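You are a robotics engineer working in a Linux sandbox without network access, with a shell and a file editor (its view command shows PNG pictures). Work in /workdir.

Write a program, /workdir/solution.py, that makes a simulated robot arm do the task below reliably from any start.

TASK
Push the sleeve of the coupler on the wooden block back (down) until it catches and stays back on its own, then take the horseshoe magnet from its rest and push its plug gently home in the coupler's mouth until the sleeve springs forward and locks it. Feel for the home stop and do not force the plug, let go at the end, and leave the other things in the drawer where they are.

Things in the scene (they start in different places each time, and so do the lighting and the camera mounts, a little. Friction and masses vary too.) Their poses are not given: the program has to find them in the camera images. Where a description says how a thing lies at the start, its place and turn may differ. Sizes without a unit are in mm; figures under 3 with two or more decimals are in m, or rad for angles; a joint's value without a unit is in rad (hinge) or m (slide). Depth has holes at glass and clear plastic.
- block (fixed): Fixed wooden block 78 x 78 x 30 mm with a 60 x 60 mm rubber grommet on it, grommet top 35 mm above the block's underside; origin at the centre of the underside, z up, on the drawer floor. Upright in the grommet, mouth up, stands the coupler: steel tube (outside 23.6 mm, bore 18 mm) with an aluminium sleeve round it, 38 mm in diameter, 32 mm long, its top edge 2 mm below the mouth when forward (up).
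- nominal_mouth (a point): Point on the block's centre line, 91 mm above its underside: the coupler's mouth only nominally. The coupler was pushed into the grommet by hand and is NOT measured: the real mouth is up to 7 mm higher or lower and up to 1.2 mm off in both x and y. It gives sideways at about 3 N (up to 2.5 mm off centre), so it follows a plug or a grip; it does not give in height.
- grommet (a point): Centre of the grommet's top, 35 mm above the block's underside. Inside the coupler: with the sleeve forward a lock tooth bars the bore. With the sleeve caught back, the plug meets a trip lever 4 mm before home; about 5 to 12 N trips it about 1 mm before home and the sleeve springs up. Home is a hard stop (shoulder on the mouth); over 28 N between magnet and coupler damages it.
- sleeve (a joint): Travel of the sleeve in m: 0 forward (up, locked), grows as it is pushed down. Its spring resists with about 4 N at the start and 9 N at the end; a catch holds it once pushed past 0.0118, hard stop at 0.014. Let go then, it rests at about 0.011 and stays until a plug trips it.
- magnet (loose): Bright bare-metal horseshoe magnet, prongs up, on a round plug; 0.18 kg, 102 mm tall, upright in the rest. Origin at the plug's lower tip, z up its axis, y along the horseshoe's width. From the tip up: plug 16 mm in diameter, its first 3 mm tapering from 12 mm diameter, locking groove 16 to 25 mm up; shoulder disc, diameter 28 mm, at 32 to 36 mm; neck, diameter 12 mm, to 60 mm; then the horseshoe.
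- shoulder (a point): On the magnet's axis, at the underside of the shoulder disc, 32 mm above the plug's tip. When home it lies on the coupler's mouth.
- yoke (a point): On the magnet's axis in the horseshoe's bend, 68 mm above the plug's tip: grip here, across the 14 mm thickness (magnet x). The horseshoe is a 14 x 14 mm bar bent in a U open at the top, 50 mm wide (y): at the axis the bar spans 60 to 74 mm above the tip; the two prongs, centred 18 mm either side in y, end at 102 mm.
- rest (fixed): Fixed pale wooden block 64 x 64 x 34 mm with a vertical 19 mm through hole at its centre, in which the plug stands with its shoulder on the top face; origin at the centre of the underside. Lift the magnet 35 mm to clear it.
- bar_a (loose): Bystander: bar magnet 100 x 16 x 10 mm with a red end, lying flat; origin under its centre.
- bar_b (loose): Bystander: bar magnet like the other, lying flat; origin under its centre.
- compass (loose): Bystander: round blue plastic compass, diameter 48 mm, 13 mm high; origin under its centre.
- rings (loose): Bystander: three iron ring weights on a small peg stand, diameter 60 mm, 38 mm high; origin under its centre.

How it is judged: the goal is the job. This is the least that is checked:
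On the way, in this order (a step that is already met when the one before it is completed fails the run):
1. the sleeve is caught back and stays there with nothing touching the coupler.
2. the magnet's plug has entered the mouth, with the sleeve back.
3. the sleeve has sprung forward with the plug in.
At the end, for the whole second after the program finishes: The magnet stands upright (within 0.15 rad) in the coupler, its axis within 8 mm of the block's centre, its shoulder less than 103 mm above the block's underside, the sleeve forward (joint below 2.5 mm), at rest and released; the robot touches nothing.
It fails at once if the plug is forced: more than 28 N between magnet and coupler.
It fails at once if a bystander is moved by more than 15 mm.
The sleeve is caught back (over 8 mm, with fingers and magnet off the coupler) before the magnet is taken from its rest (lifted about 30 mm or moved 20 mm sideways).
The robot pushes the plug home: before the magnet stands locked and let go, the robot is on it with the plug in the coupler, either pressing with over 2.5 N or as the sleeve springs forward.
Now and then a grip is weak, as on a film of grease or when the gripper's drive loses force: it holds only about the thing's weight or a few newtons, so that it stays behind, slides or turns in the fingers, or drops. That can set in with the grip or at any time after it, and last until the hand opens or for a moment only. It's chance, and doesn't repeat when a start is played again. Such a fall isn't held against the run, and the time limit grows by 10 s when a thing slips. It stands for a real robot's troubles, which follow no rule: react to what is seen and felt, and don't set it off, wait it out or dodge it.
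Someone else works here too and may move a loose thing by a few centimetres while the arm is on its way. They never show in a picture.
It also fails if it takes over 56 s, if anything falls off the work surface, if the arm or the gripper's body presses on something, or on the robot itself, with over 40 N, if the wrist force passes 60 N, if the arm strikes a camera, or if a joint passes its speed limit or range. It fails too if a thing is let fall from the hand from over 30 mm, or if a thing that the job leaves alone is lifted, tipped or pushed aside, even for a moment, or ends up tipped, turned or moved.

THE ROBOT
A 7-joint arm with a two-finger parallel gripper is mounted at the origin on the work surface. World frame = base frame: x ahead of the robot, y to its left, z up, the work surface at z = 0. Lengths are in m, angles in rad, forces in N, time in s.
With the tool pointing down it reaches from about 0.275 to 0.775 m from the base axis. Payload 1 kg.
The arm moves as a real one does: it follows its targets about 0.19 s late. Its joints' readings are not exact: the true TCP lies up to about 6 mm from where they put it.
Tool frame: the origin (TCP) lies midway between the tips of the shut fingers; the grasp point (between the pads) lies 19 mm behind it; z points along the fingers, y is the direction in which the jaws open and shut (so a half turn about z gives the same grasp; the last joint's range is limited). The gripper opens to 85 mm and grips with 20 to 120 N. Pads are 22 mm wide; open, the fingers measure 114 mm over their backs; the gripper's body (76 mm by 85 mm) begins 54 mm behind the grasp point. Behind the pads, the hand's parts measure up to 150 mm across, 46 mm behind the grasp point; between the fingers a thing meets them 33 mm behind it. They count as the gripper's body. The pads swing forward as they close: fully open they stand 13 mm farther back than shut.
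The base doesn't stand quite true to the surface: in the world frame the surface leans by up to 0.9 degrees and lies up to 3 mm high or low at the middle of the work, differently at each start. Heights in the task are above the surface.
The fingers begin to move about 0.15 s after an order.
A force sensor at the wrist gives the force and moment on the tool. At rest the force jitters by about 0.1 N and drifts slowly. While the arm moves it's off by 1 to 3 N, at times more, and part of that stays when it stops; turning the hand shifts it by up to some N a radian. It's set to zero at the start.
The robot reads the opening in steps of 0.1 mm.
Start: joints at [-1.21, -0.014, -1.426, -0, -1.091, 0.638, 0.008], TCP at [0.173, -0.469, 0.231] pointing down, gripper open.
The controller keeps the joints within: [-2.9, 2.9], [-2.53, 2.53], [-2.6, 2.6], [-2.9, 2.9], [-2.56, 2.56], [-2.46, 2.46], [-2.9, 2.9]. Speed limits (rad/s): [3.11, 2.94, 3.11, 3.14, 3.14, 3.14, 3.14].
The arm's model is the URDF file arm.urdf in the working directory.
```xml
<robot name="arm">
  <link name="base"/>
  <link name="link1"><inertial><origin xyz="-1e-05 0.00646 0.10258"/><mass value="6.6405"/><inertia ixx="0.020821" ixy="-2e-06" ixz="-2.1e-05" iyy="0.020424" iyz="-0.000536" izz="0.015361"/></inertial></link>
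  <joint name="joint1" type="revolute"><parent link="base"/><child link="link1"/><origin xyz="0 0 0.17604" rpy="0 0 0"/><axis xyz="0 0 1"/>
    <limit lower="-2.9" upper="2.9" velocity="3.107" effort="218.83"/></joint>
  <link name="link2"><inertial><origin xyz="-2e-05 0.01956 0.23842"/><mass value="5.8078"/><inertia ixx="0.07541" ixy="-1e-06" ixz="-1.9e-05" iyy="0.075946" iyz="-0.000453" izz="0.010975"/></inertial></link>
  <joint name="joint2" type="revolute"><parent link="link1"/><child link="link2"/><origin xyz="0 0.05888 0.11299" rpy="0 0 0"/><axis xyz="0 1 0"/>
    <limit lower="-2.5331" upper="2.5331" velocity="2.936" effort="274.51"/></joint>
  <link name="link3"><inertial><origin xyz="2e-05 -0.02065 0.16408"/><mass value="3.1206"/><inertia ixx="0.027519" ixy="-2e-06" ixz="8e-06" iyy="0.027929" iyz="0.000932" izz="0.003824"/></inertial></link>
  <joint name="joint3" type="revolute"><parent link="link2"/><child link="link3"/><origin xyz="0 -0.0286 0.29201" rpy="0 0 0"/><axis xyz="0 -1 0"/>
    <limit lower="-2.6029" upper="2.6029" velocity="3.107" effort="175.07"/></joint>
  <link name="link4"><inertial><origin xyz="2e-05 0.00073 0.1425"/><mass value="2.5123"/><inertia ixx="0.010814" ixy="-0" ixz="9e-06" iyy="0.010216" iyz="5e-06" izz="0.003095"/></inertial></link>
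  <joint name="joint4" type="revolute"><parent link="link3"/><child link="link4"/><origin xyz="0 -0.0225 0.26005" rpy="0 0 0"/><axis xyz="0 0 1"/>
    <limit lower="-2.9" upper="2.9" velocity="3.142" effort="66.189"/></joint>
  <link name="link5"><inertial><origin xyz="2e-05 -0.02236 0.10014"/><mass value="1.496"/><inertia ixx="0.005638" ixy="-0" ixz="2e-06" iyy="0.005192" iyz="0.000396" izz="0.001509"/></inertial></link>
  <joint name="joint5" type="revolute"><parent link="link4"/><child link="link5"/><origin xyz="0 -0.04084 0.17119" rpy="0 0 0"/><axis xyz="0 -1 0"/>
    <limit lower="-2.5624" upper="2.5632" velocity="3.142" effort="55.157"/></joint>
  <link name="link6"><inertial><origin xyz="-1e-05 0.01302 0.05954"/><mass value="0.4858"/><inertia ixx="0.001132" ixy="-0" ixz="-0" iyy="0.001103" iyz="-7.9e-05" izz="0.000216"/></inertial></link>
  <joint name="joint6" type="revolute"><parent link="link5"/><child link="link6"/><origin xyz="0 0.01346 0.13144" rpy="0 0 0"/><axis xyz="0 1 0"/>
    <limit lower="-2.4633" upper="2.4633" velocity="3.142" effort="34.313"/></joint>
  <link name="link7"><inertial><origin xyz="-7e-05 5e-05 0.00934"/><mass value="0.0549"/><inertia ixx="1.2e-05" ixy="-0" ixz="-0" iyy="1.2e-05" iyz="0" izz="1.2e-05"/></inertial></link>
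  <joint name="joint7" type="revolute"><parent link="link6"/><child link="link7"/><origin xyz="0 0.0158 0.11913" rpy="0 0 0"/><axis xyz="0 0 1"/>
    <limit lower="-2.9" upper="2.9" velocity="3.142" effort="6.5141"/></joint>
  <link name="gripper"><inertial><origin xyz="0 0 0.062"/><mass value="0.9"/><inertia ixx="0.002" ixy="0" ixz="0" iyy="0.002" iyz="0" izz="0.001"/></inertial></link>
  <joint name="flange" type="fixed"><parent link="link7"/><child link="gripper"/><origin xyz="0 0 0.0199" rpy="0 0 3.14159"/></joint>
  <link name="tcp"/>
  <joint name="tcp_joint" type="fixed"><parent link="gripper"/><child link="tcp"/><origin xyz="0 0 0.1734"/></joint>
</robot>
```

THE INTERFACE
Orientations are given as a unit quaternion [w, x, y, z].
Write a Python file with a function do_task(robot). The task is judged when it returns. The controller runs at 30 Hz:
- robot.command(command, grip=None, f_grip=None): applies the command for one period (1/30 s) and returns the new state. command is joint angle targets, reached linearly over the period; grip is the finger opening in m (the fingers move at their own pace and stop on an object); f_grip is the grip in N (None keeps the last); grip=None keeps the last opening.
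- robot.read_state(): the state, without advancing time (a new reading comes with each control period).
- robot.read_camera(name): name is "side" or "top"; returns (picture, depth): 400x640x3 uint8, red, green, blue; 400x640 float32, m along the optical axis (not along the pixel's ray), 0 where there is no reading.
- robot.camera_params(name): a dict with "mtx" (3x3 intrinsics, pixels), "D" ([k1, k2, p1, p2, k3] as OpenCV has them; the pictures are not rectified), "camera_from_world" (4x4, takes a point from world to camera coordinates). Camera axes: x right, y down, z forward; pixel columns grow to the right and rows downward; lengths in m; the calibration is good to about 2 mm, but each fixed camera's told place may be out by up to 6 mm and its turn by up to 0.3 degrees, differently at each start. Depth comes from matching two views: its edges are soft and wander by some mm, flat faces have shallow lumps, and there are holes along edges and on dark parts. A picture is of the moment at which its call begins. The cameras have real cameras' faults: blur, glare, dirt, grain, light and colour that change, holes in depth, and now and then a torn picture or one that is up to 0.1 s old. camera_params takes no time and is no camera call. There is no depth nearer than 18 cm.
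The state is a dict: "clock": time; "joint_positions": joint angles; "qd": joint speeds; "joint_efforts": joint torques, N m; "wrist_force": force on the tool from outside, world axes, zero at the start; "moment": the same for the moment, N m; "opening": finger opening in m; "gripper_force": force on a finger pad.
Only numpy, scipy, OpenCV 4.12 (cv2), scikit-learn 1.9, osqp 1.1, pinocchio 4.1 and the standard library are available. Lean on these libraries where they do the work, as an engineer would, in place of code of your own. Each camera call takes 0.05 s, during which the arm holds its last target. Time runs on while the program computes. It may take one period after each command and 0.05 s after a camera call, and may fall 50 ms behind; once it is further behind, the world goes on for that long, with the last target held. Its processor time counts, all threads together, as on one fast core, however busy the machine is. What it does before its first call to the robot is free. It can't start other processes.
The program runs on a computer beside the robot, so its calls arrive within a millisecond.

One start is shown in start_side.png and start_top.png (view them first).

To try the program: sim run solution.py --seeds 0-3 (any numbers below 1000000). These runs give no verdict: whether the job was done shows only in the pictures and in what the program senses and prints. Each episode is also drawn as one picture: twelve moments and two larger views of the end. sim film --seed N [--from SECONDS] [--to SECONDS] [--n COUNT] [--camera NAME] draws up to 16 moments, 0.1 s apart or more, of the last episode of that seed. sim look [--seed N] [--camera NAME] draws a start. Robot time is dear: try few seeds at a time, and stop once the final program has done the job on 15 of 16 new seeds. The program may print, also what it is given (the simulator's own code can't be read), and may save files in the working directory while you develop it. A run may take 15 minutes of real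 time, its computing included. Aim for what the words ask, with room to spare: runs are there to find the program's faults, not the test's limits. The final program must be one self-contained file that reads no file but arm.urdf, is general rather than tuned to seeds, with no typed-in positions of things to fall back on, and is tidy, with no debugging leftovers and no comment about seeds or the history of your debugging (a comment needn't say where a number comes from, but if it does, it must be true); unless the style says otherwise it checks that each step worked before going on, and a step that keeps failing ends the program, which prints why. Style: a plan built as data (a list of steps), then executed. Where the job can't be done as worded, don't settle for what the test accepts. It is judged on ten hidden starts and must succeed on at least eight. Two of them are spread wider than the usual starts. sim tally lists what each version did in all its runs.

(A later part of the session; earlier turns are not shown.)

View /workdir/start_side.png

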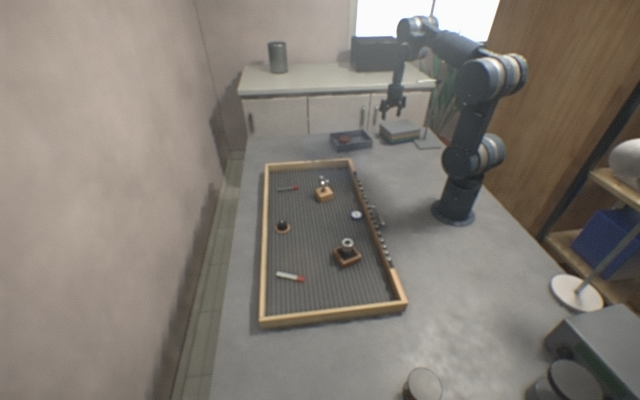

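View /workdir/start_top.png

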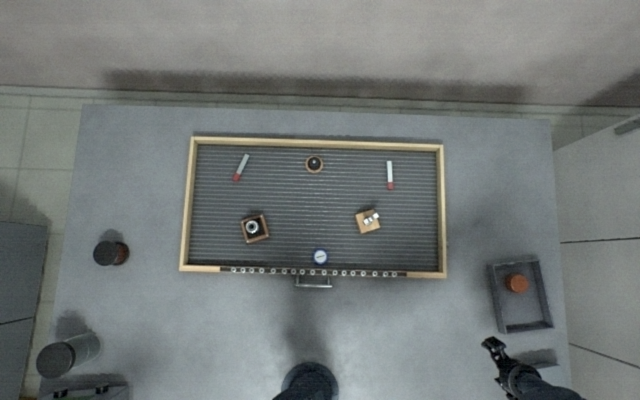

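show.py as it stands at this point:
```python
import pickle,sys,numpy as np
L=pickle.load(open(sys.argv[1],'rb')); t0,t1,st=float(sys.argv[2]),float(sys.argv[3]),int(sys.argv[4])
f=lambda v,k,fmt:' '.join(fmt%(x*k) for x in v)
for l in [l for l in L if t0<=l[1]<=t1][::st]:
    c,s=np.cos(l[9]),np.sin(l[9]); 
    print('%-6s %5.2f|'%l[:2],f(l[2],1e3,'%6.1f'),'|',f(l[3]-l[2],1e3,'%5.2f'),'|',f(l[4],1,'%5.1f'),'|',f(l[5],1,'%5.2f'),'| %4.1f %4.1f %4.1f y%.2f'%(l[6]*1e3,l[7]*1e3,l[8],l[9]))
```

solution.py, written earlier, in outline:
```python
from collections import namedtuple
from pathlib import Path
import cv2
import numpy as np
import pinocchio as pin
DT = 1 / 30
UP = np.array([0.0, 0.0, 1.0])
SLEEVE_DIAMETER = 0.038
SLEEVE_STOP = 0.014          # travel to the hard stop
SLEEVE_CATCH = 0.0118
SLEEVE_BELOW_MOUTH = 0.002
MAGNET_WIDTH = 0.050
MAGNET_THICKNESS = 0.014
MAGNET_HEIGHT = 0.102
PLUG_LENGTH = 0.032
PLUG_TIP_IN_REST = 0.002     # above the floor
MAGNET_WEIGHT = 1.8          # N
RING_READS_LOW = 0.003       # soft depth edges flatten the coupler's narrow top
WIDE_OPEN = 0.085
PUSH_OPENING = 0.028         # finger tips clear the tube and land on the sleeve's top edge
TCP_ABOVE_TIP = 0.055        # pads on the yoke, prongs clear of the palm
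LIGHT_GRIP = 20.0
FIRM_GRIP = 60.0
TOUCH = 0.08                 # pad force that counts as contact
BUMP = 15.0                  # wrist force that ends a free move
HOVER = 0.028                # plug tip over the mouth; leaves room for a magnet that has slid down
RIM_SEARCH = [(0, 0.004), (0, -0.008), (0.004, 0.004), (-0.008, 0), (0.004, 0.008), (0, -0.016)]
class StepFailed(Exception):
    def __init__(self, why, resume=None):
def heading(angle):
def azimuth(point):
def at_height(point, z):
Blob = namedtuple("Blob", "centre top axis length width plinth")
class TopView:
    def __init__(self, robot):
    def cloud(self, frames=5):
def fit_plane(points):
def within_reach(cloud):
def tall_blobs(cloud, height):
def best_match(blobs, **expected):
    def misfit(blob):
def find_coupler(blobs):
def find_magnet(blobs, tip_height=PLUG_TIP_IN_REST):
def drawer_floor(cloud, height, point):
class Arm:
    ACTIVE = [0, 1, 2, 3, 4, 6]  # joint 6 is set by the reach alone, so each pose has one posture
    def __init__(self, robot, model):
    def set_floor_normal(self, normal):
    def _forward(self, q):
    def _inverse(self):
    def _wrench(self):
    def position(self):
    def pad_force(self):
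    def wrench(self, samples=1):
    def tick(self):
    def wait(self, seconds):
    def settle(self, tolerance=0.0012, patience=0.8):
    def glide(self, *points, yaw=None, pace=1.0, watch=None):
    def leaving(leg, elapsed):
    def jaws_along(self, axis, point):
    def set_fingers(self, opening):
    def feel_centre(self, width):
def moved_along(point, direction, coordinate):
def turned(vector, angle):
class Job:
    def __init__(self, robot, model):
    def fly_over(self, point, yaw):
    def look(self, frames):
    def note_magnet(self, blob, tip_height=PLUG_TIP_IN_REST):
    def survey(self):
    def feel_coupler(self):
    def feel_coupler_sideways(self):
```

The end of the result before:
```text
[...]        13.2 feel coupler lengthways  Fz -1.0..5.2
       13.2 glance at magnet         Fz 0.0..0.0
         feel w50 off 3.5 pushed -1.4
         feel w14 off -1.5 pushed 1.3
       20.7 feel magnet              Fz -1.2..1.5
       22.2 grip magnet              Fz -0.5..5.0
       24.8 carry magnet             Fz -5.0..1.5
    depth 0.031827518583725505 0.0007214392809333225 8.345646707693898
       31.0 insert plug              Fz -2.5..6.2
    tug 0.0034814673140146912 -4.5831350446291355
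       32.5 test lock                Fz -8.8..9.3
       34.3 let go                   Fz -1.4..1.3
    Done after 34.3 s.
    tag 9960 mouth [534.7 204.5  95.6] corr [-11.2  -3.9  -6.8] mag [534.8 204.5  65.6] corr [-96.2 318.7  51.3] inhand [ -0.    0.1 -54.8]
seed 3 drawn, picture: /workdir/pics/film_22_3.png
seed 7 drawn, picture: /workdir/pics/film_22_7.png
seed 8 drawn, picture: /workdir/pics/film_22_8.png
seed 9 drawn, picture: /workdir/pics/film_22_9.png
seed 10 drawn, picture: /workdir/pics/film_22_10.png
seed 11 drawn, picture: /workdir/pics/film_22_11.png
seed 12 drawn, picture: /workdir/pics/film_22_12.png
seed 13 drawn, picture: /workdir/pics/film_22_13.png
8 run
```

```bash
cd /workdir; python3 show.py data/log_3562.pkl 21.5 23 2; echo;python3 show.py data/log_3562.pkl 26.4 31.5 3; echo; python3 show.py data/log_14358.pkl 21.4 23.9 2
```

View /workdir/pics/film_22_7.png

```text
grip_m 21.50|  557.7  -18.0   54.9 |  0.30  0.11 -0.01 |  -0.1  -0.4   0.1 | -0.03  0.01 -0.00 | 20.8 20.8  0.0 y-3.13
grip_m 21.57|  557.6  -18.0   54.9 |  0.41  0.11 -0.01 |   0.1  -0.6   0.1 | -0.02  0.02 -0.00 | 20.8 20.8  0.0 y-3.13
grip_m 21.63|  557.6  -18.0   54.9 |  0.59  0.10 -0.10 |   0.0  -0.3  -0.2 | -0.02  0.01 -0.00 | 22.0 20.8  0.0 y-3.13
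grip_m 21.70|  557.6  -18.0   54.9 |  0.59  0.10 -0.35 |  -0.0  -0.7   0.1 | -0.02  0.02 -0.01 | 22.0 20.8  0.0 y-3.13
grip_m 21.77|  557.6  -18.0   54.9 |  0.54  0.10 -0.51 |   0.2  -0.5  -0.1 | -0.02  0.01 -0.00 | 22.0 21.6  0.0 y-3.13
grip_m 21.83|  557.6  -18.0   54.9 |  0.60  0.09 -0.54 |   0.0  -0.3   0.1 | -0.02  0.01  0.00 |  0.0 22.1  0.0 y-3.13
grip_m 21.90|  557.6  -18.0   54.9 |  0.63  0.09 -0.54 |   0.2  -0.5   0.3 | -0.03  0.01 -0.00 |  0.0 22.1  0.0 y-3.13
grip_m 21.97|  557.6  -18.0   54.9 |  0.32  0.10 -0.61 |   0.0  -0.5  -0.1 | -0.02  0.01  0.00 |  0.0 16.0  0.0 y-3.13
grip_m 22.03|  557.6  -18.0   54.9 |  0.36  0.10 -0.48 |  -0.0   0.1  11.3 |  0.08  0.12  0.00 |  0.0 12.9 62.1 y-3.13
grip_m 22.10|  557.6  -18.0   54.9 |  0.36  0.11 -0.49 |   0.4   0.0  12.4 |  0.09  0.10  0.00 |  0.0 12.9 62.3 y-3.13
grip_m 22.17|  557.6  -18.0   54.9 |  0.37  0.11 -0.49 |   0.2  -0.2  12.2 |  0.09  0.10  0.00 |  0.0 12.9 62.3 y-3.13
carry_ 22.23|  557.6  -18.0   55.3 |  0.36  0.11 -0.95 |  -0.1  -0.1  12.2 |  0.09  0.10  0.00 |  0.0 12.9 62.3 y-3.13
carry_ 22.30|  557.6  -18.0   58.0 |  0.35  0.10 -3.66 |  -0.1  -0.0  12.3 |  0.09  0.11  0.01 |  0.0 12.9 62.3 y-3.13
carry_ 22.37|  557.6  -18.0   64.2 |  0.32  0.10 -9.86 |   2.0  -0.4  13.4 |  0.08 -0.29  0.00 |  0.0 12.9 62.4 y-3.13
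carry_ 22.43|  557.6  -18.0   74.2 | -0.23  0.14 -19.76 |   3.7  -0.8   6.1 | -0.04 -0.44 -0.01 |  0.0 12.9 61.3 y-3.13
carry_ 22.50|  557.6  -18.0   87.4 | -1.99  0.37 -31.69 |   8.8   3.9  -4.8 |  1.02 -1.85 -0.01 |  0.0 12.9 59.8 y-3.13
carry_ 22.57|  557.6  -18.0  103.0 | -2.28  0.52 -41.50 |   9.8   3.1  -4.7 |  0.77 -2.19 -0.01 |  0.0 12.9 59.9 y-3.13
carry_ 22.63|  557.6  -18.0  119.4 | -2.25  0.69 -47.63 |   9.4   2.2  -4.2 |  0.56 -1.98 -0.01 |  0.0 12.9 60.0 y-3.13
carry_ 22.70|  557.6  -18.0  135.3 | -2.34  0.87 -50.06 |   2.9  -0.6  -1.9 | -0.05 -0.22 -0.00 |  0.0 12.9 60.1 y-3.13
carry_ 22.77|  557.6  -17.6  149.2 | -3.67  0.74 -49.26 |   0.2  -0.1  -2.1 | -0.02  0.05 -0.00 |  0.0 12.9 60.4 y-3.13
carry_ 22.83|  557.3  -15.0  160.1 | -2.77 -1.57 -44.65 |   0.5  -0.2  -0.8 | -0.03 -0.00 -0.00 |  0.0 12.9 60.4 y-3.13
carry_ 22.90|  556.6   -9.0  167.2 | -1.29 -7.36 -36.96 |   0.1  -0.2  -0.8 | -0.06 -0.01 -0.01 |  0.0 12.9 60.5 y-3.12
carry_ 22.97|  555.5    1.2  170.7 |  0.13 -16.37 -27.65 |  -0.2  -1.7  -0.5 | -0.09 -0.00 -0.01 |  0.0 12.9 60.5 y-3.10

insert 26.40|  523.9  288.4  151.8 |  0.00 -0.02  1.86 |  -0.4   0.3  -1.4 | -0.02  0.02  0.01 |  0.0 12.6 64.7 y-2.60
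insert 26.50|  523.9  288.4  150.7 | -0.03 -0.03  1.80 |  -0.0   0.1  -1.4 | -0.02  0.01  0.00 |  0.0 12.6 64.7 y-2.60
insert 26.60|  523.9  288.4  149.6 | -0.00 -0.01  1.87 |  -0.1   0.2  -1.3 | -0.01  0.01  0.00 |  0.0 12.6 64.7 y-2.60
insert 26.70|  523.9  288.4  148.5 |  0.03 -0.00  1.95 |   0.1  -0.0  -1.5 | -0.01  0.02  0.00 |  0.0 12.6 64.7 y-2.60
insert 26.80|  523.9  288.4  147.4 |  0.02 -0.00  1.97 |   0.1   0.3  -1.8 | -0.02  0.01  0.00 |  0.0 12.6 64.7 y-2.60
insert 26.90|  523.9  288.4  146.3 |  0.02 -0.01  1.97 |   0.4  -0.1  -1.4 | -0.02  0.00  0.01 |  0.0 12.6 64.7 y-2.60
insert 27.00|  523.9  288.4  145.2 | -0.12 -0.08  1.96 |  -0.1  -0.0  -1.7 | -0.02  0.01  0.00 |  0.0 12.6 64.7 y-2.60
insert 27.10|  523.9  288.4  144.1 | -0.11 -0.07  1.97 |  -0.3  -0.2  -1.6 | -0.02  0.03 -0.00 |  0.0 12.6 64.7 y-2.60
insert 27.20|  523.9  288.4  143.0 | -0.10 -0.07  1.97 |  -0.2  -0.1  -1.3 | -0.02  0.03  0.00 |  0.0 12.6 64.7 y-2.60
insert 27.30|  523.9  288.4  141.9 | -0.30 -0.14  1.95 |  -1.4  -0.4  -1.5 | -0.03  0.35  0.00 |  0.0 12.6 64.9 y-2.60
insert 27.40|  523.9  288.4  140.8 | -0.38 -0.13  1.85 |  -1.6   0.2  -1.4 |  0.06  0.38  0.01 |  0.0 12.6 64.9 y-2.60
insert 27.50|  523.9  288.4  139.7 | -0.36 -0.10  1.82 |  -2.0   0.9  -1.3 |  0.09  0.48  0.01 |  0.0 12.6 64.9 y-2.60
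insert 27.60|  523.9  288.4  138.6 | -0.33 -0.08  1.87 |  -2.8   0.6  -1.2 |  0.16  0.54  0.01 |  0.0 12.6 65.0 y-2.60
insert 27.70|  523.9  288.4  137.5 | -0.31 -0.07  1.90 |  -2.3   1.0  -1.0 |  0.19  0.61  0.01 |  0.0 12.6 65.0 y-2.60
insert 27.80|  523.9  288.4  136.4 | -0.30 -0.07  1.91 |  -2.9   0.4  -0.8 |  0.17  0.68  0.01 |  0.0 12.6 65.0 y-2.60
insert 27.90|  523.9  288.4  135.3 | -0.29 -0.06  1.91 |  -2.9   0.8  -0.6 |  0.24  0.68  0.01 |  0.0 12.6 65.0 y-2.60
insert 28.00|  523.9  288.4  134.2 | -0.26 -0.05  1.93 |  -2.8   1.0  -0.7 |  0.19  0.72  0.01 |  0.0 12.6 65.0 y-2.60
insert 28.10|  523.9  288.4  133.1 | -0.22 -0.04  1.95 |  -3.5   0.5  -0.6 |  0.20  0.70  0.02 |  0.0 12.6 65.0 y-2.60
insert 28.20|  523.9  288.4  132.0 | -0.20 -0.03  1.96 |  -3.0   1.0  -1.0 |  0.22  0.69  0.02 |  0.0 12.6 65.0 y-2.60
insert 28.30|  523.9  288.4  130.9 | -0.19 -0.04  1.96 |  -2.9   1.3  -0.4 |  0.18  0.72  0.02 |  0.0 12.6 65.0 y-2.60
insert 28.40|  523.9  288.4  129.8 | -0.17 -0.04  1.96 |  -3.3   1.1  -1.0 |  0.24  0.68  0.02 |  0.0 12.6 65.0 y-2.60
insert 28.50|  523.9  288.4  128.7 | -0.16 -0.04  1.97 |  -2.6   1.2  -0.5 |  0.21  0.70  0.01 |  0.0 12.6 65.0 y-2.60
insert 28.60|  523.9  288.4  127.6 | -0.15 -0.05  1.97 |  -3.3   1.0  -1.1 |  0.20  0.69  0.02 |  0.0 12.6 65.0 y-2.60
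insert 28.70|  523.9  288.4  126.5 | -0.14 -0.05  1.97 |  -2.9   1.5  -1.3 |  0.25  0.66  0.02 |  0.0 12.6 65.0 y-2.60
insert 28.80|  523.9  288.4  125.4 | -0.13 -0.06  1.97 |  -2.7   1.4  -1.0 |  0.19  0.69  0.03 |  0.0 12.6 65.0 y-2.60
insert 28.90|  523.9  288.4  124.3 | -0.13 -0.06  1.98 |  -3.2   0.9  -1.0 |  0.21  0.66  0.02 |  0.0 12.6 65.0 y-2.60
insert 29.00|  523.9  288.4  123.2 | -0.11 -0.06  1.98 |  -2.9   1.2  -1.1 |  0.23  0.64  0.02 |  0.0 12.6 65.0 y-2.60
insert 29.10|  523.9  288.4  122.1 | -0.11 -0.07  1.98 |  -2.6   1.3  -0.9 |  0.17  0.66  0.02 |  0.0 12.6 65.0 y-2.60
insert 29.20|  523.9  288.4  121.0 | -0.11 -0.08  1.98 |  -2.7   1.2  -1.3 |  0.19  0.62  0.02 |  0.0 12.6 65.0 y-2.60
insert 29.30|  523.9  288.4  119.9 | -0.11 -0.08  1.97 |  -2.6   1.6  -1.0 |  0.23  0.62  0.02 |  0.0 12.6 65.0 y-2.60
insert 29.40|  523.9  288.4  118.8 | -0.10 -0.09  1.98 |  -2.4   1.0  -0.9 |  0.17  0.63  0.02 |  0.0 12.6 65.0 y-2.60
insert 29.50|  523.9  288.4  117.7 | -0.11 -0.10  1.97 |  -2.6   1.1  -0.9 |  0.18  0.60  0.02 |  0.0 12.6 65.0 y-2.60
insert 29.60|  523.9  288.4  117.0 |  0.16  0.03  1.97 |  -3.3   0.5   3.7 |  0.04  0.74  0.01 |  0.0 12.6 65.5 y-2.60
insert 29.70|  523.9  288.4  116.6 |  0.23  0.06  1.67 |  -3.2   0.6   3.4 | -0.01  0.71  0.01 |  0.0 12.6 65.5 y-2.60
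insert 29.80|  523.9  288.4  116.2 |  0.19  0.04  1.24 |  -3.0   0.3   3.2 |  0.04  0.60  0.01 |  0.0 12.6 65.6 y-2.60
insert 29.90|  523.9  288.4  115.8 |  0.17  0.01  1.03 |  -2.7   0.4   2.8 |  0.07  0.51  0.02 |  0.0 12.6 65.5 y-2.60
insert 30.00|  523.9  288.4  115.4 |  0.16  0.02  0.95 |  -2.1   0.7   3.3 |  0.13  0.45  0.01 |  0.0 12.6 65.5 y-2.60
insert 30.10|  523.9  288.4  115.0 |  0.07 -0.05  0.84 |  -2.2   0.6   1.1 |  0.03  0.32  0.01 |  0.0 12.6 65.2 y-2.60
insert 30.20|  523.9  288.4  114.6 |  0.10 -0.03  0.79 |  -3.2   0.5   6.3 |  0.02  0.55  0.02 |  0.0 12.6 65.8 y-2.60
test_l 30.30|  523.9  288.4  116.9 |  0.16  0.01 -1.55 |  -3.8  -0.0   8.0 | -0.07  0.74  0.01 |  0.0 12.6 66.1 y-2.60
test_l 30.40|  523.9  288.4  117.7 |  0.16  0.01 -2.36 |  -3.7   0.0   7.7 | -0.06  0.74  0.01 |  0.0 12.6 66.1 y-2.60
test_l 30.50|  523.9  288.4  118.5 |  0.16  0.00 -3.15 |  -3.7   0.1   7.6 | -0.06  0.74  0.01 |  0.0 12.6 66.1 y-2.60
test_l 30.60|  523.9  288.4  119.3 |  0.09 -0.03 -3.96 |  -2.0   1.4   8.2 |  0.21  0.28  0.02 |  0.0 12.6 66.1 y-2.60
test_l 30.70|  523.9  288.4  120.1 |  0.05 -0.06 -4.76 |  -1.2   2.0   8.5 |  0.29  0.14  0.01 |  0.0 12.6 66.1 y-2.60
test_l 30.80|  523.9  288.4  120.9 | -0.32 -0.29 -5.47 |  -0.0   0.7   2.6 |  0.07 -0.13  0.00 |  0.0 12.6 65.3 y-2.60
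test_l 30.90|  523.9  288.4  121.7 | -1.09 -0.69 -5.74 |   0.3   1.5   0.3 |  0.27 -0.11  0.01 |  0.0 12.6 65.0 y-2.60
test_l 31.00|  523.9  288.4  114.8 | -1.13 -0.69  2.58 |  -2.1   1.2  -2.7 |  0.30  0.33  0.01 |  0.0 12.6 64.7 y-2.60
test_l 31.10|  523.9  288.4  114.4 | -1.08 -0.65  3.46 |  -2.2   1.6  -3.1 |  0.26  0.61  0.01 |  0.0 12.6 64.8 y-2.60
test_l 31.20|  523.9  288.4  114.0 |  0.03  0.13  3.88 |  -6.9   2.6  -1.7 |  0.60  1.60  0.04 |  0.0 12.6 65.1 y-2.60
test_l 31.30|  523.8  288.5  113.6 |  0.61  0.54  3.27 |  -3.0  -1.1  -1.7 | -0.35  0.69  0.01 |  0.0 12.6 64.8 y-2.60
test_l 31.40|  523.8  288.5  113.2 |  0.66  0.54  2.75 |  -3.6  -1.7   2.3 | -0.44  0.82  0.01 |  0.0 12.6 65.3 y-2.60
let_go 31.50|  523.8  288.5  115.9 |  0.66  0.54 -0.56 |  -3.8  -1.5   7.1 | -0.43  0.85 -0.00 | 50.0 12.6 66.0 y-2.60

grip_m 21.40|  493.7  309.7   56.3 |  0.62  0.07  0.03 |   0.8   1.5   0.2 | -0.02  0.02 -0.02 | 20.8 20.8  0.0 y-0.13
grip_m 21.47|  493.7  309.7   56.3 |  0.78  0.18  0.02 |   1.1   1.8   0.3 | -0.01  0.00 -0.01 | 22.0 20.8  0.0 y-0.13
grip_m 21.53|  493.7  309.7   56.3 |  0.66  0.10 -0.18 |   0.8   1.6   0.4 | -0.01  0.01 -0.01 |  0.0 20.8  0.0 y-0.13
grip_m 21.60|  493.7  309.7   56.3 |  0.55  0.03 -0.35 |   0.6   1.5   0.2 | -0.01  0.01 -0.01 |  0.0 21.6  0.0 y-0.13
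grip_m 21.67|  493.7  309.7   56.3 |  0.52  0.01 -0.41 |   0.6   1.9   0.1 | -0.01  0.01 -0.01 |  0.0 16.0  0.0 y-0.13
grip_m 21.73|  493.7  309.7   56.3 |  0.73  0.07 -0.27 |  -0.2   2.5  10.0 |  0.11  0.17 -0.01 |  0.0 12.9 62.0 y-0.13
grip_m 21.80|  493.7  309.7   56.3 |  0.74  0.06 -0.27 |   0.1   2.7  10.7 |  0.14  0.18 -0.01 |  0.0 12.9 62.2 y-0.13
grip_m 21.87|  493.7  309.7   56.3 |  0.74  0.07 -0.27 |   0.0   2.8  10.7 |  0.15  0.20 -0.01 |  0.0 12.9 62.2 y-0.13
carry_ 21.93|  493.7  309.7   56.7 |  0.72  0.04 -0.76 |   1.1   2.5   5.3 |  0.10  0.01 -0.01 |  0.0 12.9 61.4 y-0.13
carry_ 22.00|  493.7  309.7   59.5 |  0.65 -0.00 -3.55 |   0.2   2.4   0.2 | -0.01  0.11 -0.02 |  0.0 13.2 47.4 y-0.13
carry_ 22.07|  493.7  309.7   55.9 |  0.40 -0.16 -0.04 |   1.7   2.3   1.2 |  0.06 -0.13 -0.01 |  0.0 13.7 14.1 y-0.13
carry_ 22.13|  493.7  309.7   55.9 | -0.53 -0.77 -0.29 |   1.0   1.9   1.4 |  0.03 -0.06 -0.01 |  0.0 13.7 13.1 y-0.13
carry_ 22.20|  493.7  309.7   55.9 | -0.54 -0.78 -0.29 |   1.6   2.1   1.6 |  0.03 -0.07 -0.02 |  0.0 13.7 13.0 y-0.13
loosen 22.27|  493.7  309.7   55.9 | -0.55 -0.78 -0.29 |   1.4   2.1   1.2 |  0.04 -0.07 -0.02 | 30.0 13.7 13.0 y-0.13
loosen 22.33|  493.7  309.7   55.9 | -0.54 -0.77 -0.29 |   1.5   2.2   1.4 |  0.04 -0.07 -0.01 | 30.0 13.7 13.0 y-0.13
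loosen 22.40|  493.7  309.7   55.9 | -0.57 -0.80 -0.31 |   0.8   1.6   0.1 | -0.02  0.03 -0.02 | 30.0 15.1  0.0 y-0.13
loosen 22.47|  493.7  309.7   55.9 | -0.57 -0.80 -0.32 |   1.1   1.9   0.2 | -0.02  0.01 -0.02 | 30.0 24.5  0.0 y-0.13
grip_m 22.53|  493.7  309.7   55.9 | -0.44 -0.70 -0.29 |   1.0   1.7  -0.0 | -0.02  0.02 -0.01 | 30.0 29.9  0.0 y-0.13
grip_m 22.60|  493.7  309.7   56.0 | -0.19 -0.55 -0.35 |   0.9   1.8   0.2 | -0.01  0.00 -0.02 | 30.0 30.0  0.0 y-0.13
grip_m 22.67|  493.7  309.7   56.2 | -0.07 -0.48 -0.53 |   0.9   1.8   0.3 | -0.01  0.01 -0.01 | 30.0 30.0  0.0 y-0.13
grip_m 22.73|  493.7  309.7   56.3 | -0.05 -0.45 -0.59 |   1.0   1.7   0.1 | -0.01  0.01 -0.01 | 30.0 30.0  0.0 y-0.13
grip_m 22.80|  493.7  309.7   56.3 | -0.05 -0.46 -0.59 |   1.1   1.6   0.2 | -0.01  0.01 -0.01 | 22.0 30.0  0.0 y-0.13
grip_m 22.87|  493.7  309.7   56.3 | -0.05 -0.46 -0.59 |   1.1   1.9   0.4 | -0.01  0.01 -0.02 |  0.0 30.0  0.0 y-0.13
grip_m 22.93|  493.7  309.7   56.3 | -0.05 -0.46 -0.59 |   1.1   1.8   0.2 | -0.01  0.01 -0.01 |  0.0 28.6  0.0 y-0.13
grip_m 23.00|  493.7  309.7   56.3 | -0.04 -0.45 -0.59 |   0.9   1.8   0.1 | -0.00  0.01 -0.02 |  0.0 19.2  0.0 y-0.13
grip_m 23.07|  493.7  309.7   56.3 |  0.16 -0.34 -0.47 |   1.2   0.9  15.0 | -0.11 -0.06 -0.02 |  0.0 12.7 63.7 y-0.13
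grip_m 23.13|  493.7  309.7   56.3 |  0.22 -0.30 -0.44 |   0.2   0.7   8.2 | -0.21  0.22 -0.01 |  0.0 12.7 62.7 y-0.13
grip_m 23.20|  493.7  309.7   56.3 |  0.22 -0.28 -0.43 |   0.1   0.6   8.7 | -0.21  0.23 -0.02 |  0.0 12.7 62.7 y-0.13
carry_ 23.27|  493.7  309.7   56.7 |  0.22 -0.29 -0.89 |   0.3   0.6   8.5 | -0.21  0.22 -0.01 |  0.0 12.7 62.7 y-0.13
carry_ 23.33|  493.7  309.7   59.5 |  0.22 -0.29 -3.61 |  -0.0   0.7   8.7 | -0.20  0.23 -0.02 |  0.0 12.7 62.7 y-0.13
carry_ 23.40|  493.7  309.7   65.7 |  0.22 -0.29 -9.80 |   0.1   0.8   8.8 | -0.21  0.22 -0.02 |  0.0 12.7 62.7 y-0.13
carry_ 23.47|  493.7  309.7   75.6 | -0.29 -0.61 -19.64 |   2.0   2.3  -2.1 |  0.06 -0.06 -0.01 |  0.0 12.7 61.2 y-0.13
carry_ 23.53|  493.7  309.7   88.7 | -1.83 -1.66 -30.90 |   6.1   3.5  -4.9 |  0.32 -1.27 -0.00 |  0.0 12.7 61.0 y-0.13
carry_ 23.60|  493.7  309.7  104.0 | -1.82 -1.73 -38.97 |   5.4   3.3  -4.5 |  0.35 -1.11 -0.00 |  0.0 12.7 60.9 y-0.13
carry_ 23.67|  493.7  309.7  120.2 | -1.44 -1.59 -43.29 |   1.4   2.2  -2.6 |  0.04 -0.20 -0.01 |  0.0 12.7 61.3 y-0.13
carry_ 23.73|  493.7  309.7  135.6 | -1.07 -1.50 -44.79 |   0.5   2.5  -3.3 | -0.02  0.01 -0.01 |  0.0 12.7 61.4 y-0.13
carry_ 23.80|  493.7  309.2  149.0 | -0.44 -0.71 -43.04 |   0.3   2.2  -1.9 | -0.01  0.00 -0.01 |  0.0 12.7 61.4 y-0.13
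carry_ 23.87|  493.7  306.5  159.2 |  0.17  2.27 -37.91 |   0.7   2.3  -1.2 | -0.01  0.00 -0.01 |  0.0 12.7 61.4 y-0.14
```

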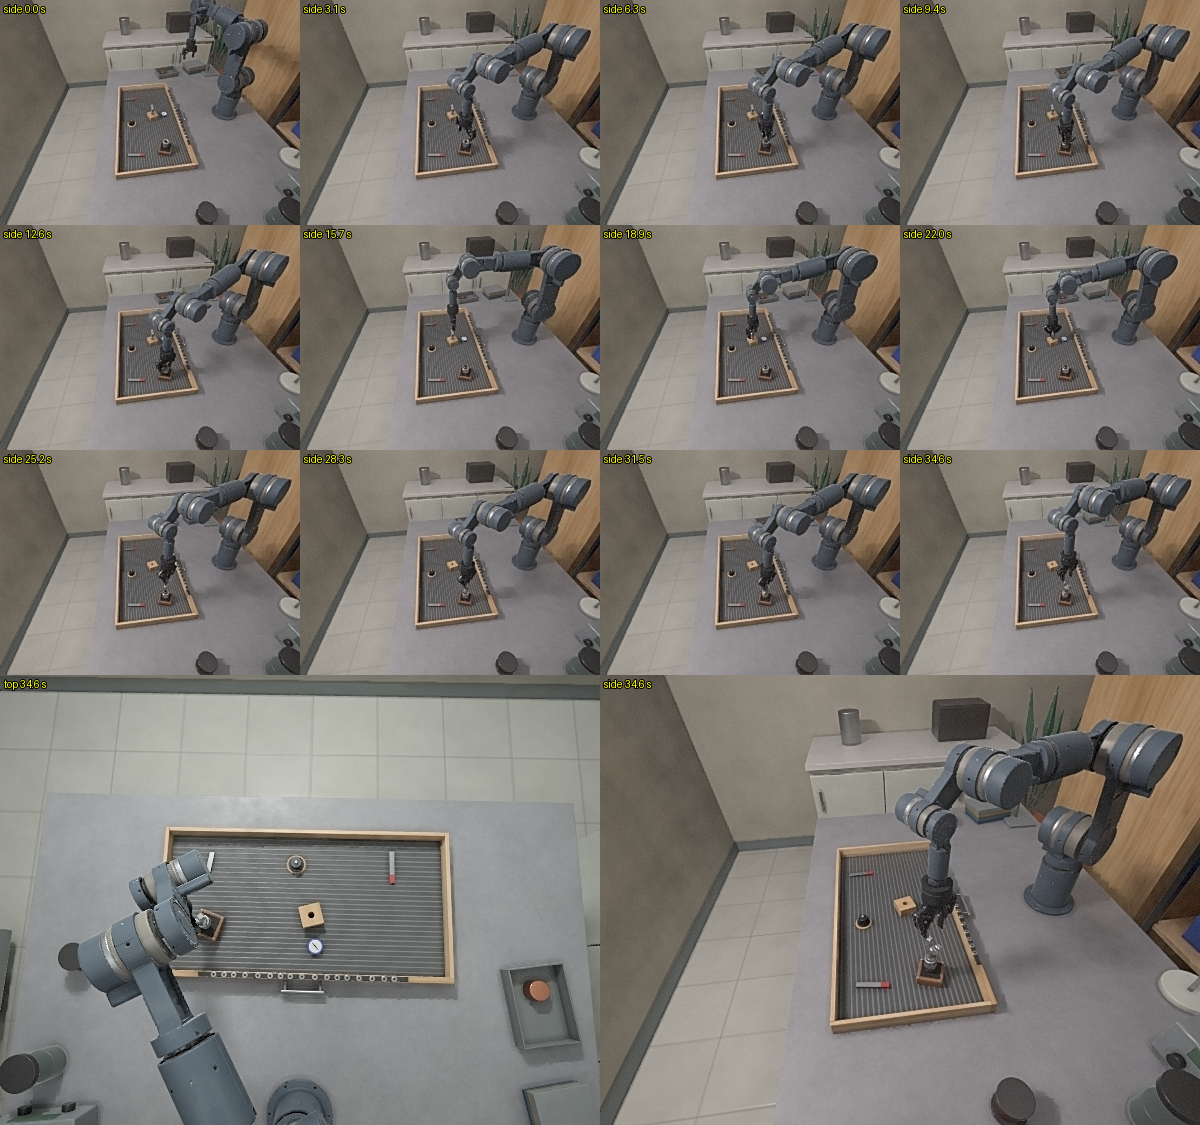

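```bash
cd /workdir; python3 show.py data/log_3562.pkl 23 26.4 3 | cut -c1-12,55-; python3 - <<'E'
import pickle,glob,numpy as np
for f in glob.glob('data/log_*.pkl'):
    L=[l for l in pickle.load(open(f,'rb')) if l[0] in('carry_','insert','test_l')]
    if L: print(f,'pad %.1f..%.1f open %.1f..%.1f'%(min(l[8] for l in L),max(l[8] for l in L),min(l[7] for l in L)*1e3,max(l[7] for l in L)*1e3))
E
```

```text
carry_ 23.0000 |  -0.1  -1.4  -1.1 | -0.10 -0.02 -0.00 |  0.0 12.9 60.5 y-3.09
carry_ 23.1041 |  -0.0  -1.4  -1.1 | -0.13 -0.00 -0.01 |  0.0 12.9 60.5 y-3.04
carry_ 23.208 |   0.8  -0.6  -0.9 | -0.11 -0.00 -0.01 |  0.0 12.9 60.5 y-2.98
carry_ 23.301 |  -0.4  -1.5  -2.2 | -0.10  0.00 -0.01 |  0.0 12.9 60.5 y-2.90
carry_ 23.407 |  -0.1  -0.8  -2.6 | -0.07  0.02  0.00 |  0.0 12.9 60.2 y-2.83
carry_ 23.508 |   0.1  -0.6  -2.4 | -0.03  0.02 -0.00 |  0.0 13.7 14.8 y-2.75
carry_ 23.602 |   0.3   0.1  -0.2 | -0.00  0.02  0.00 |  0.0 12.6 64.6 y-2.69
carry_ 23.702 |  -0.2   0.4  -1.2 |  0.03  0.01 -0.00 |  0.0 12.6 64.6 y-2.64
carry_ 23.807 |  -0.4   1.0  -2.4 |  0.06  0.03 -0.01 |  0.0 12.6 64.6 y-2.61
carry_ 23.904 |  -0.4   1.4  -2.3 |  0.08  0.04  0.00 |  0.0 12.6 64.7 y-2.60
carry_ 24.007 |  -0.6   1.6  -1.9 |  0.08  0.05 -0.00 |  0.0 12.6 64.7 y-2.60
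carry_ 24.10 |  -0.1   0.4  -1.7 |  0.03  0.02 -0.00 |  0.0 12.6 64.7 y-2.60
carry_ 24.20 |   0.2   0.2  -1.3 | -0.00  0.01  0.00 |  0.0 12.6 64.7 y-2.60
carry_ 24.30 |  -0.2   0.2  -1.1 | -0.01  0.01  0.00 |  0.0 12.6 64.7 y-2.60
carry_ 24.40 |  -0.2   0.3  -1.7 | -0.01  0.03 -0.00 |  0.0 12.6 64.7 y-2.60
carry_ 24.50 |  -0.3   0.0  -1.6 | -0.02  0.02 -0.00 |  0.0 12.6 64.7 y-2.60
carry_ 24.60 |  -0.3   0.0  -1.5 | -0.01  0.03 -0.00 |  0.0 12.6 64.7 y-2.60
insert 24.70 |  -0.4   0.0  -1.5 | -0.02  0.03 -0.01 |  0.0 12.6 64.7 y-2.60
insert 24.80 |  -0.3  -0.0  -1.4 | -0.03  0.02 -0.00 |  0.0 12.6 64.7 y-2.60
insert 24.90 |  -0.0  -0.2  -1.6 | -0.02  0.02 -0.01 |  0.0 12.6 64.7 y-2.60
insert 25.00 |   0.2   0.1  -1.0 | -0.02  0.00  0.00 |  0.0 12.6 64.7 y-2.60
insert 25.10 |  -0.1  -0.0  -1.1 | -0.02  0.01 -0.00 |  0.0 12.6 64.7 y-2.60
insert 25.20 |   0.0   0.2  -1.4 | -0.01  0.03  0.00 |  0.0 12.6 64.7 y-2.60
insert 25.30 |  -0.2   0.0  -1.3 | -0.02  0.02  0.01 |  0.0 12.6 64.7 y-2.60
insert 25.40 |   0.1   0.1  -0.9 | -0.01  0.01  0.00 |  0.0 12.6 64.7 y-2.60
insert 25.50 |  -0.1   0.1  -0.8 | -0.02  0.01  0.01 |  0.0 12.6 64.7 y-2.60
insert 25.60 |  -0.2  -0.0  -1.1 | -0.02  0.01 -0.00 |  0.0 12.6 64.7 y-2.60
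insert 25.70 |  -0.0   0.0  -1.0 | -0.02  0.01  0.00 |  0.0 12.6 64.7 y-2.60
insert 25.80 |  -0.3   0.4  -1.0 | -0.02  0.02  0.00 |  0.0 12.6 64.7 y-2.60
insert 25.90 |  -0.3   0.3  -1.5 | -0.01  0.02  0.00 |  0.0 12.6 64.7 y-2.60
insert 26.00 |  -0.3   0.1  -1.6 | -0.02  0.03 -0.00 |  0.0 12.6 64.7 y-2.60
insert 26.10 |  -0.2  -0.1  -1.4 | -0.01  0.02  0.00 |  0.0 12.6 64.7 y-2.60
insert 26.20 |  -0.5   0.3  -1.6 | -0.01  0.02 -0.00 |  0.0 12.6 64.7 y-2.60
insert 26.30 |  -0.7   0.1  -1.8 | -0.02  0.03  0.00 |  0.0 12.6 64.7 y-2.60
insert 26.40 |  -0.4   0.3  -1.4 | -0.02  0.02  0.01 |  0.0 12.6 64.7 y-2.60
data/log_37437.pkl pad 63.0..65.1 open 12.7..12.7
data/log_918.pkl pad 61.9..63.0 open 12.7..12.7
data/log_11581.pkl pad 58.5..60.9 open 12.7..12.7
data/log_21039.pkl pad 60.1..62.4 open 12.6..12.6
data/log_13320.pkl pad 59.5..61.9 open 12.7..12.7
data/log_10918.pkl pad 59.8..62.2 open 12.7..12.7
data/log_9960.pkl pad 58.6..61.1 open 12.7..12.7
data/log_19114.pkl pad 61.2..62.4 open 12.7..12.7
data/log_3562.pkl pad 11.6..66.4 open 12.6..13.7
data/log_3732.pkl pad 61.4..62.9 open 12.6..12.6
data/log_14358.pkl pad 13.0..63.0 open 12.7..13.7
data/log_852.pkl pad 60.1..62.3 open 12.6..12.6
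data/log_28707.pkl pad 16.8..67.1 open 12.5..13.7
```

```bash
cd /workdir; cat > drop0.py <<'E'
import sys,pickle,numpy as np,pinocchio as pin
sys.path.insert(0,'/workdir')
import solution as S
def do_task(robot):
    j=S.Job(robot,pin.buildModelFromUrdf('arm.urdf')); a=j.arm
    j.survey(); c0=j.view.cloud(5)@a.frame; j.feel_magnet(); j.grip_magnet()
    tag='%d'%(abs(robot.camera_params('top')['camera_from_world'][0][3]*1e6))
    frac=[.2,.45,.7][int(tag)%3]; p0=a.target.copy()
    ch=j.check_hold
    def w():
        if np.linalg.norm((a.position-p0)[:2])>frac*np.linalg.norm((j.mouth-p0)[:2]): a.opening=0.018
    j.check_hold=w; j.grip_is_weak=lambda:False
    j.carry_magnet()
    try: j.seek_magnet()
    except S.StepFailed as e: print(e)
    c1=j.view.cloud(5)@a.frame
    pickle.dump(dict(c0=c0,c1=c1,floor=j.floor,im=robot.read_camera('top')[0],mouth=j.mouth),open(f'data/fall_{tag}.pkl','wb')); print(tag,frac)
E
sim run drop0.py --seeds 20-24; cat > vf.py <<'E'
import pickle,glob,numpy as np,cv2
R=[]
for f in sorted(glob.glob('data/fall_*.pkl')):
    d=pickle.load(open(f,'rb')); z=d['c1'][...,2]-d['floor']
    zc=cv2.applyColorMap(np.clip((z+0.005)/0.045*255,0,255).astype(np.uint8),cv2.COLORMAP_TURBO)
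    R.append(cv2.resize(np.hstack([d['im'][135:275,180:450,::-1],zc[135:275,180:450]]),None,fx=2.6,fy=2.6,interpolation=cv2.INTER_NEAREST))
cv2.imwrite('pics/fall.png',np.vstack(R))
E
python3 vf.py
```

View /workdir/pics/fall.png

```text
seed 20: ran (15.38 s)
  peaks (forces smoothed over 0.04 s; joint_speed as a share of its limit): {'wrist_N': 9.91, 'joint_speed': 0.61}
  printed:
    23488 0.45
seed 21: ran (15.72 s)
  peaks (forces smoothed over 0.04 s; joint_speed as a share of its limit): {'wrist_N': 6.66, 'joint_speed': 0.61}
  printed:
    the magnet stands neither in the rest nor in the coupler
    5096 0.7
seed 22: ran (16.08 s)
  peaks (forces smoothed over 0.04 s; joint_speed as a share of its limit): {'wrist_N': 5.47, 'joint_speed': 0.62}
  printed:
    the magnet stands neither in the rest nor in the coupler
    15198 0.2
seed 23: ran (15.58 s)
  peaks (forces smoothed over 0.04 s; joint_speed as a share of its limit): {'wrist_N': 11.42, 'joint_speed': 0.61}
  printed:
    the magnet stands neither in the rest nor in the coupler
    15174 0.2
seed 24: ran (15.58 s)
  peaks (forces smoothed over 0.04 s; joint_speed as a share of its limit): {'wrist_N': 5.28, 'joint_speed': 0.6}
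  printed:
    7249 0.45
seed 20 drawn, picture: /workdir/pics/film_27_20.png
seed 21 drawn, picture: /workdir/pics/film_27_21.png
seed 22 drawn, picture: /workdir/pics/film_27_22.png
seed 23 drawn, picture: /workdir/pics/film_27_23.png
seed 24 drawn, picture: /workdir/pics/film_27_24.png
5 run
```

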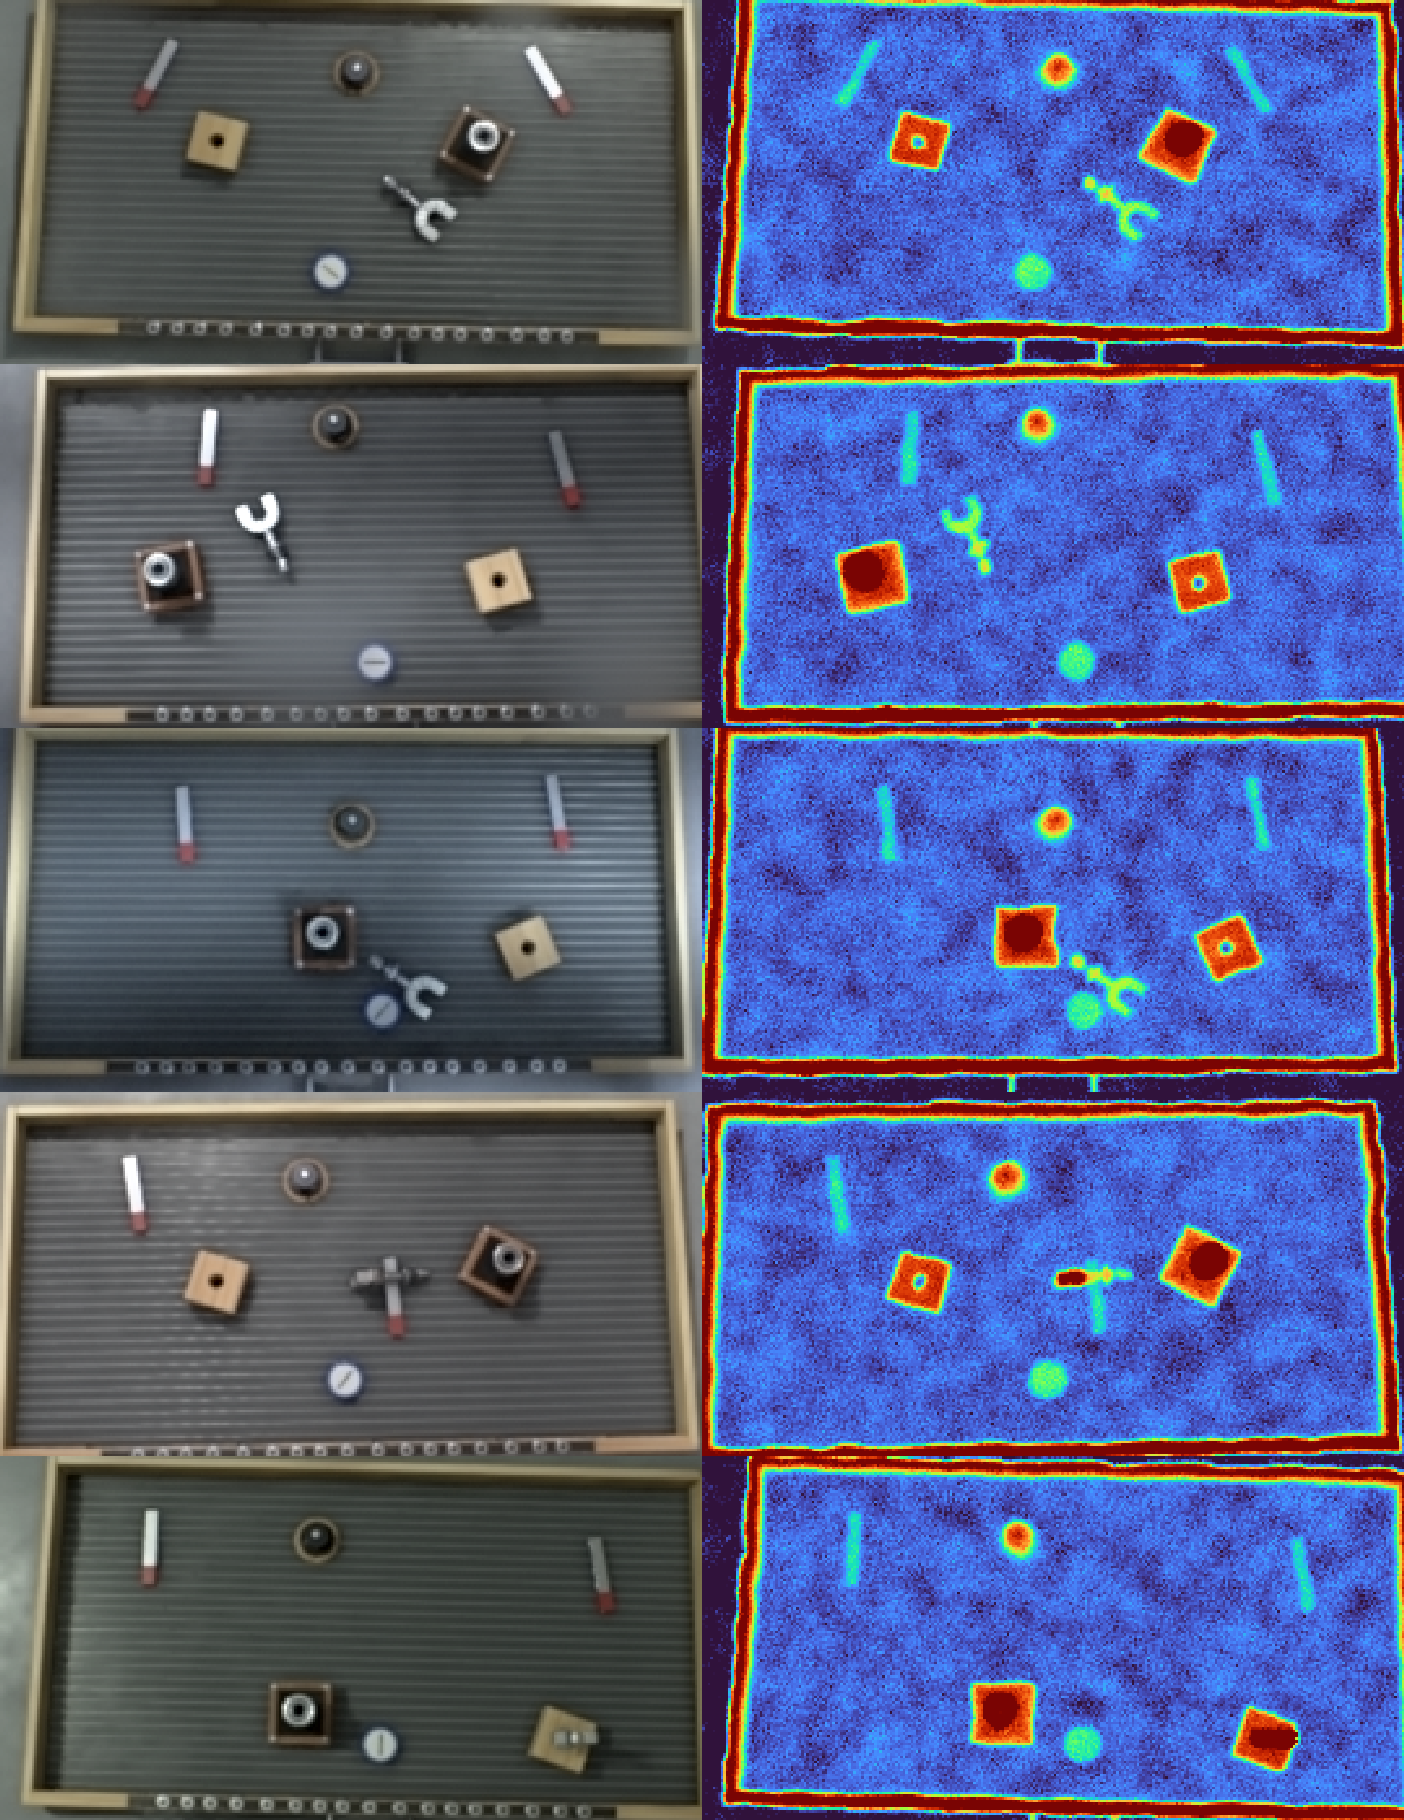

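```bash
cd /workdir; python3 - <<'E'
import pickle,glob,numpy as np,solution as S
np.set_printoptions(precision=4,suppress=True,linewidth=160)
d=pickle.load(open('data/fall_23488.pkl','rb'))
for c in (d['c0'],d['c1']):
    for b in S.tall_blobs(c,c[...,2]-d['floor']): print(np.r_[b.centre,b[1:]])
    print()
A=[];B=[]
for f in glob.glob('data/cl_*.pkl'):
    I=pickle.load(open(f,'rb'))
    if len(I)<2: continue
    fr,fl=I[1][2]; c=I[0][1]@fr; b=S.tall_blobs(c,c[...,2]-fl); cp,m=S.find_coupler(b),S.find_magnet(b)
    c=I[1][1]@fr; m2=S.find_magnet(S.tall_blobs(c,c[...,2]-fl))
    print(f[8:14],len(b),np.r_[cp.top,cp[3:]],np.r_[m.top,m[3:]],None if m2 is None else np.r_[m2.centre-m.centre,m2.axis-m.axis], 'others ok:',[ (S.find_coupler([x]) is not None, S.find_magnet([x]) is not None) for x in b].count((False,False))==len(b)-2)
E
```

```text
[0.5434 0.0297 0.0801 2.5262 0.0104 0.0101 0.0351]
[ 0.5287 -0.2303  0.1004  1.6964  0.0189  0.003   0.0332]
[0.4138 0.6736 0.0681 2.8322 0.0122 0.0054 0.0646]
[0.3986 0.6393 0.0682 1.9956 0.0122 0.0062 0.0253]
[ 0.1051 -0.7074  0.1032  1.1314  0.0321  0.0057  0.0527]
[0.0066 0.5901 0.1121 1.5962 0.018  0.0017 0.0394]

[0.5431 0.0308 0.0804 2.4466 0.0105 0.0098 0.0348]
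[0.4071 0.6531 0.0683 1.255  0.0195 0.0113 0.0579]
[ 0.1061 -0.7014  0.1002  1.0565  0.0391  0.006   0.0115]
[0.0062 0.5905 0.1117 1.5993 0.0182 0.0016 0.0404]

28707. 3 [0.0899 0.0107 0.0093 0.0351] [0.101  0.0167 0.0033 0.0331] [ 0.0001 -0.0008 -0.0245] others ok: True
9960.p 4 [0.0851 0.0106 0.0095 0.0339] [0.0999 0.0166 0.0038 0.0325] [-0.0005  0.0005  0.0665] others ok: False
10918. 5 [0.0811 0.0107 0.0098 0.0348] [0.1023 0.0183 0.0037 0.0335] [-0.      0.0003  0.0313] others ok: False
852.pk 4 [0.086  0.0108 0.0098 0.035 ] [0.1002 0.0172 0.0035 0.0323] [-0.0006  0.0006  0.0479] others ok: True
11581. 4 [0.089  0.0106 0.0098 0.0357] [0.1006 0.0164 0.0035 0.0338] [-0.0009  0.0005  0.0495] others ok: True
19114. 4 [0.0933 0.0106 0.0091 0.0342] [0.1009 0.0171 0.0031 0.0333] [-0.0007 -0.0005 -0.0084] others ok: False
3732.p 5 [0.0904 0.0107 0.0092 0.0352] [0.102  0.018  0.0032 0.034 ] [-0.0006  0.0003  0.0478] others ok: True
918.pk 5 [0.0929 0.0098 0.0093 0.034 ] [0.1007 0.0171 0.0037 0.0329] [ 0.0006 -0.0003 -0.0066] others ok: False
13320. 4 [0.0891 0.0099 0.0094 0.0345] [0.0993 0.0176 0.0037 0.0336] [-0.0007 -0.0005  0.041 ] others ok: True
14358. 5 [0.0825 0.0105 0.0091 0.0346] [0.1002 0.0169 0.0024 0.0319] [ 0.0004  0.0009 -0.0191] others ok: False
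37437. 5 [0.0804 0.0104 0.0087 0.0333] [0.1006 0.0175 0.0031 0.033 ] [-0.0002 -0.0002  0.0243] others ok: True
21039. 5 [0.0876 0.0107 0.0097 0.0341] [0.1012 0.017  0.0028 0.0336] [ 0.0004 -0.0004 -0.0261] others ok: False
3562.p 5 [0.0862 0.0101 0.0093 0.0336] [0.1022 0.0176 0.0036 0.0344] [-0.0011 -0.0014 -0.0503] others ok: True
```

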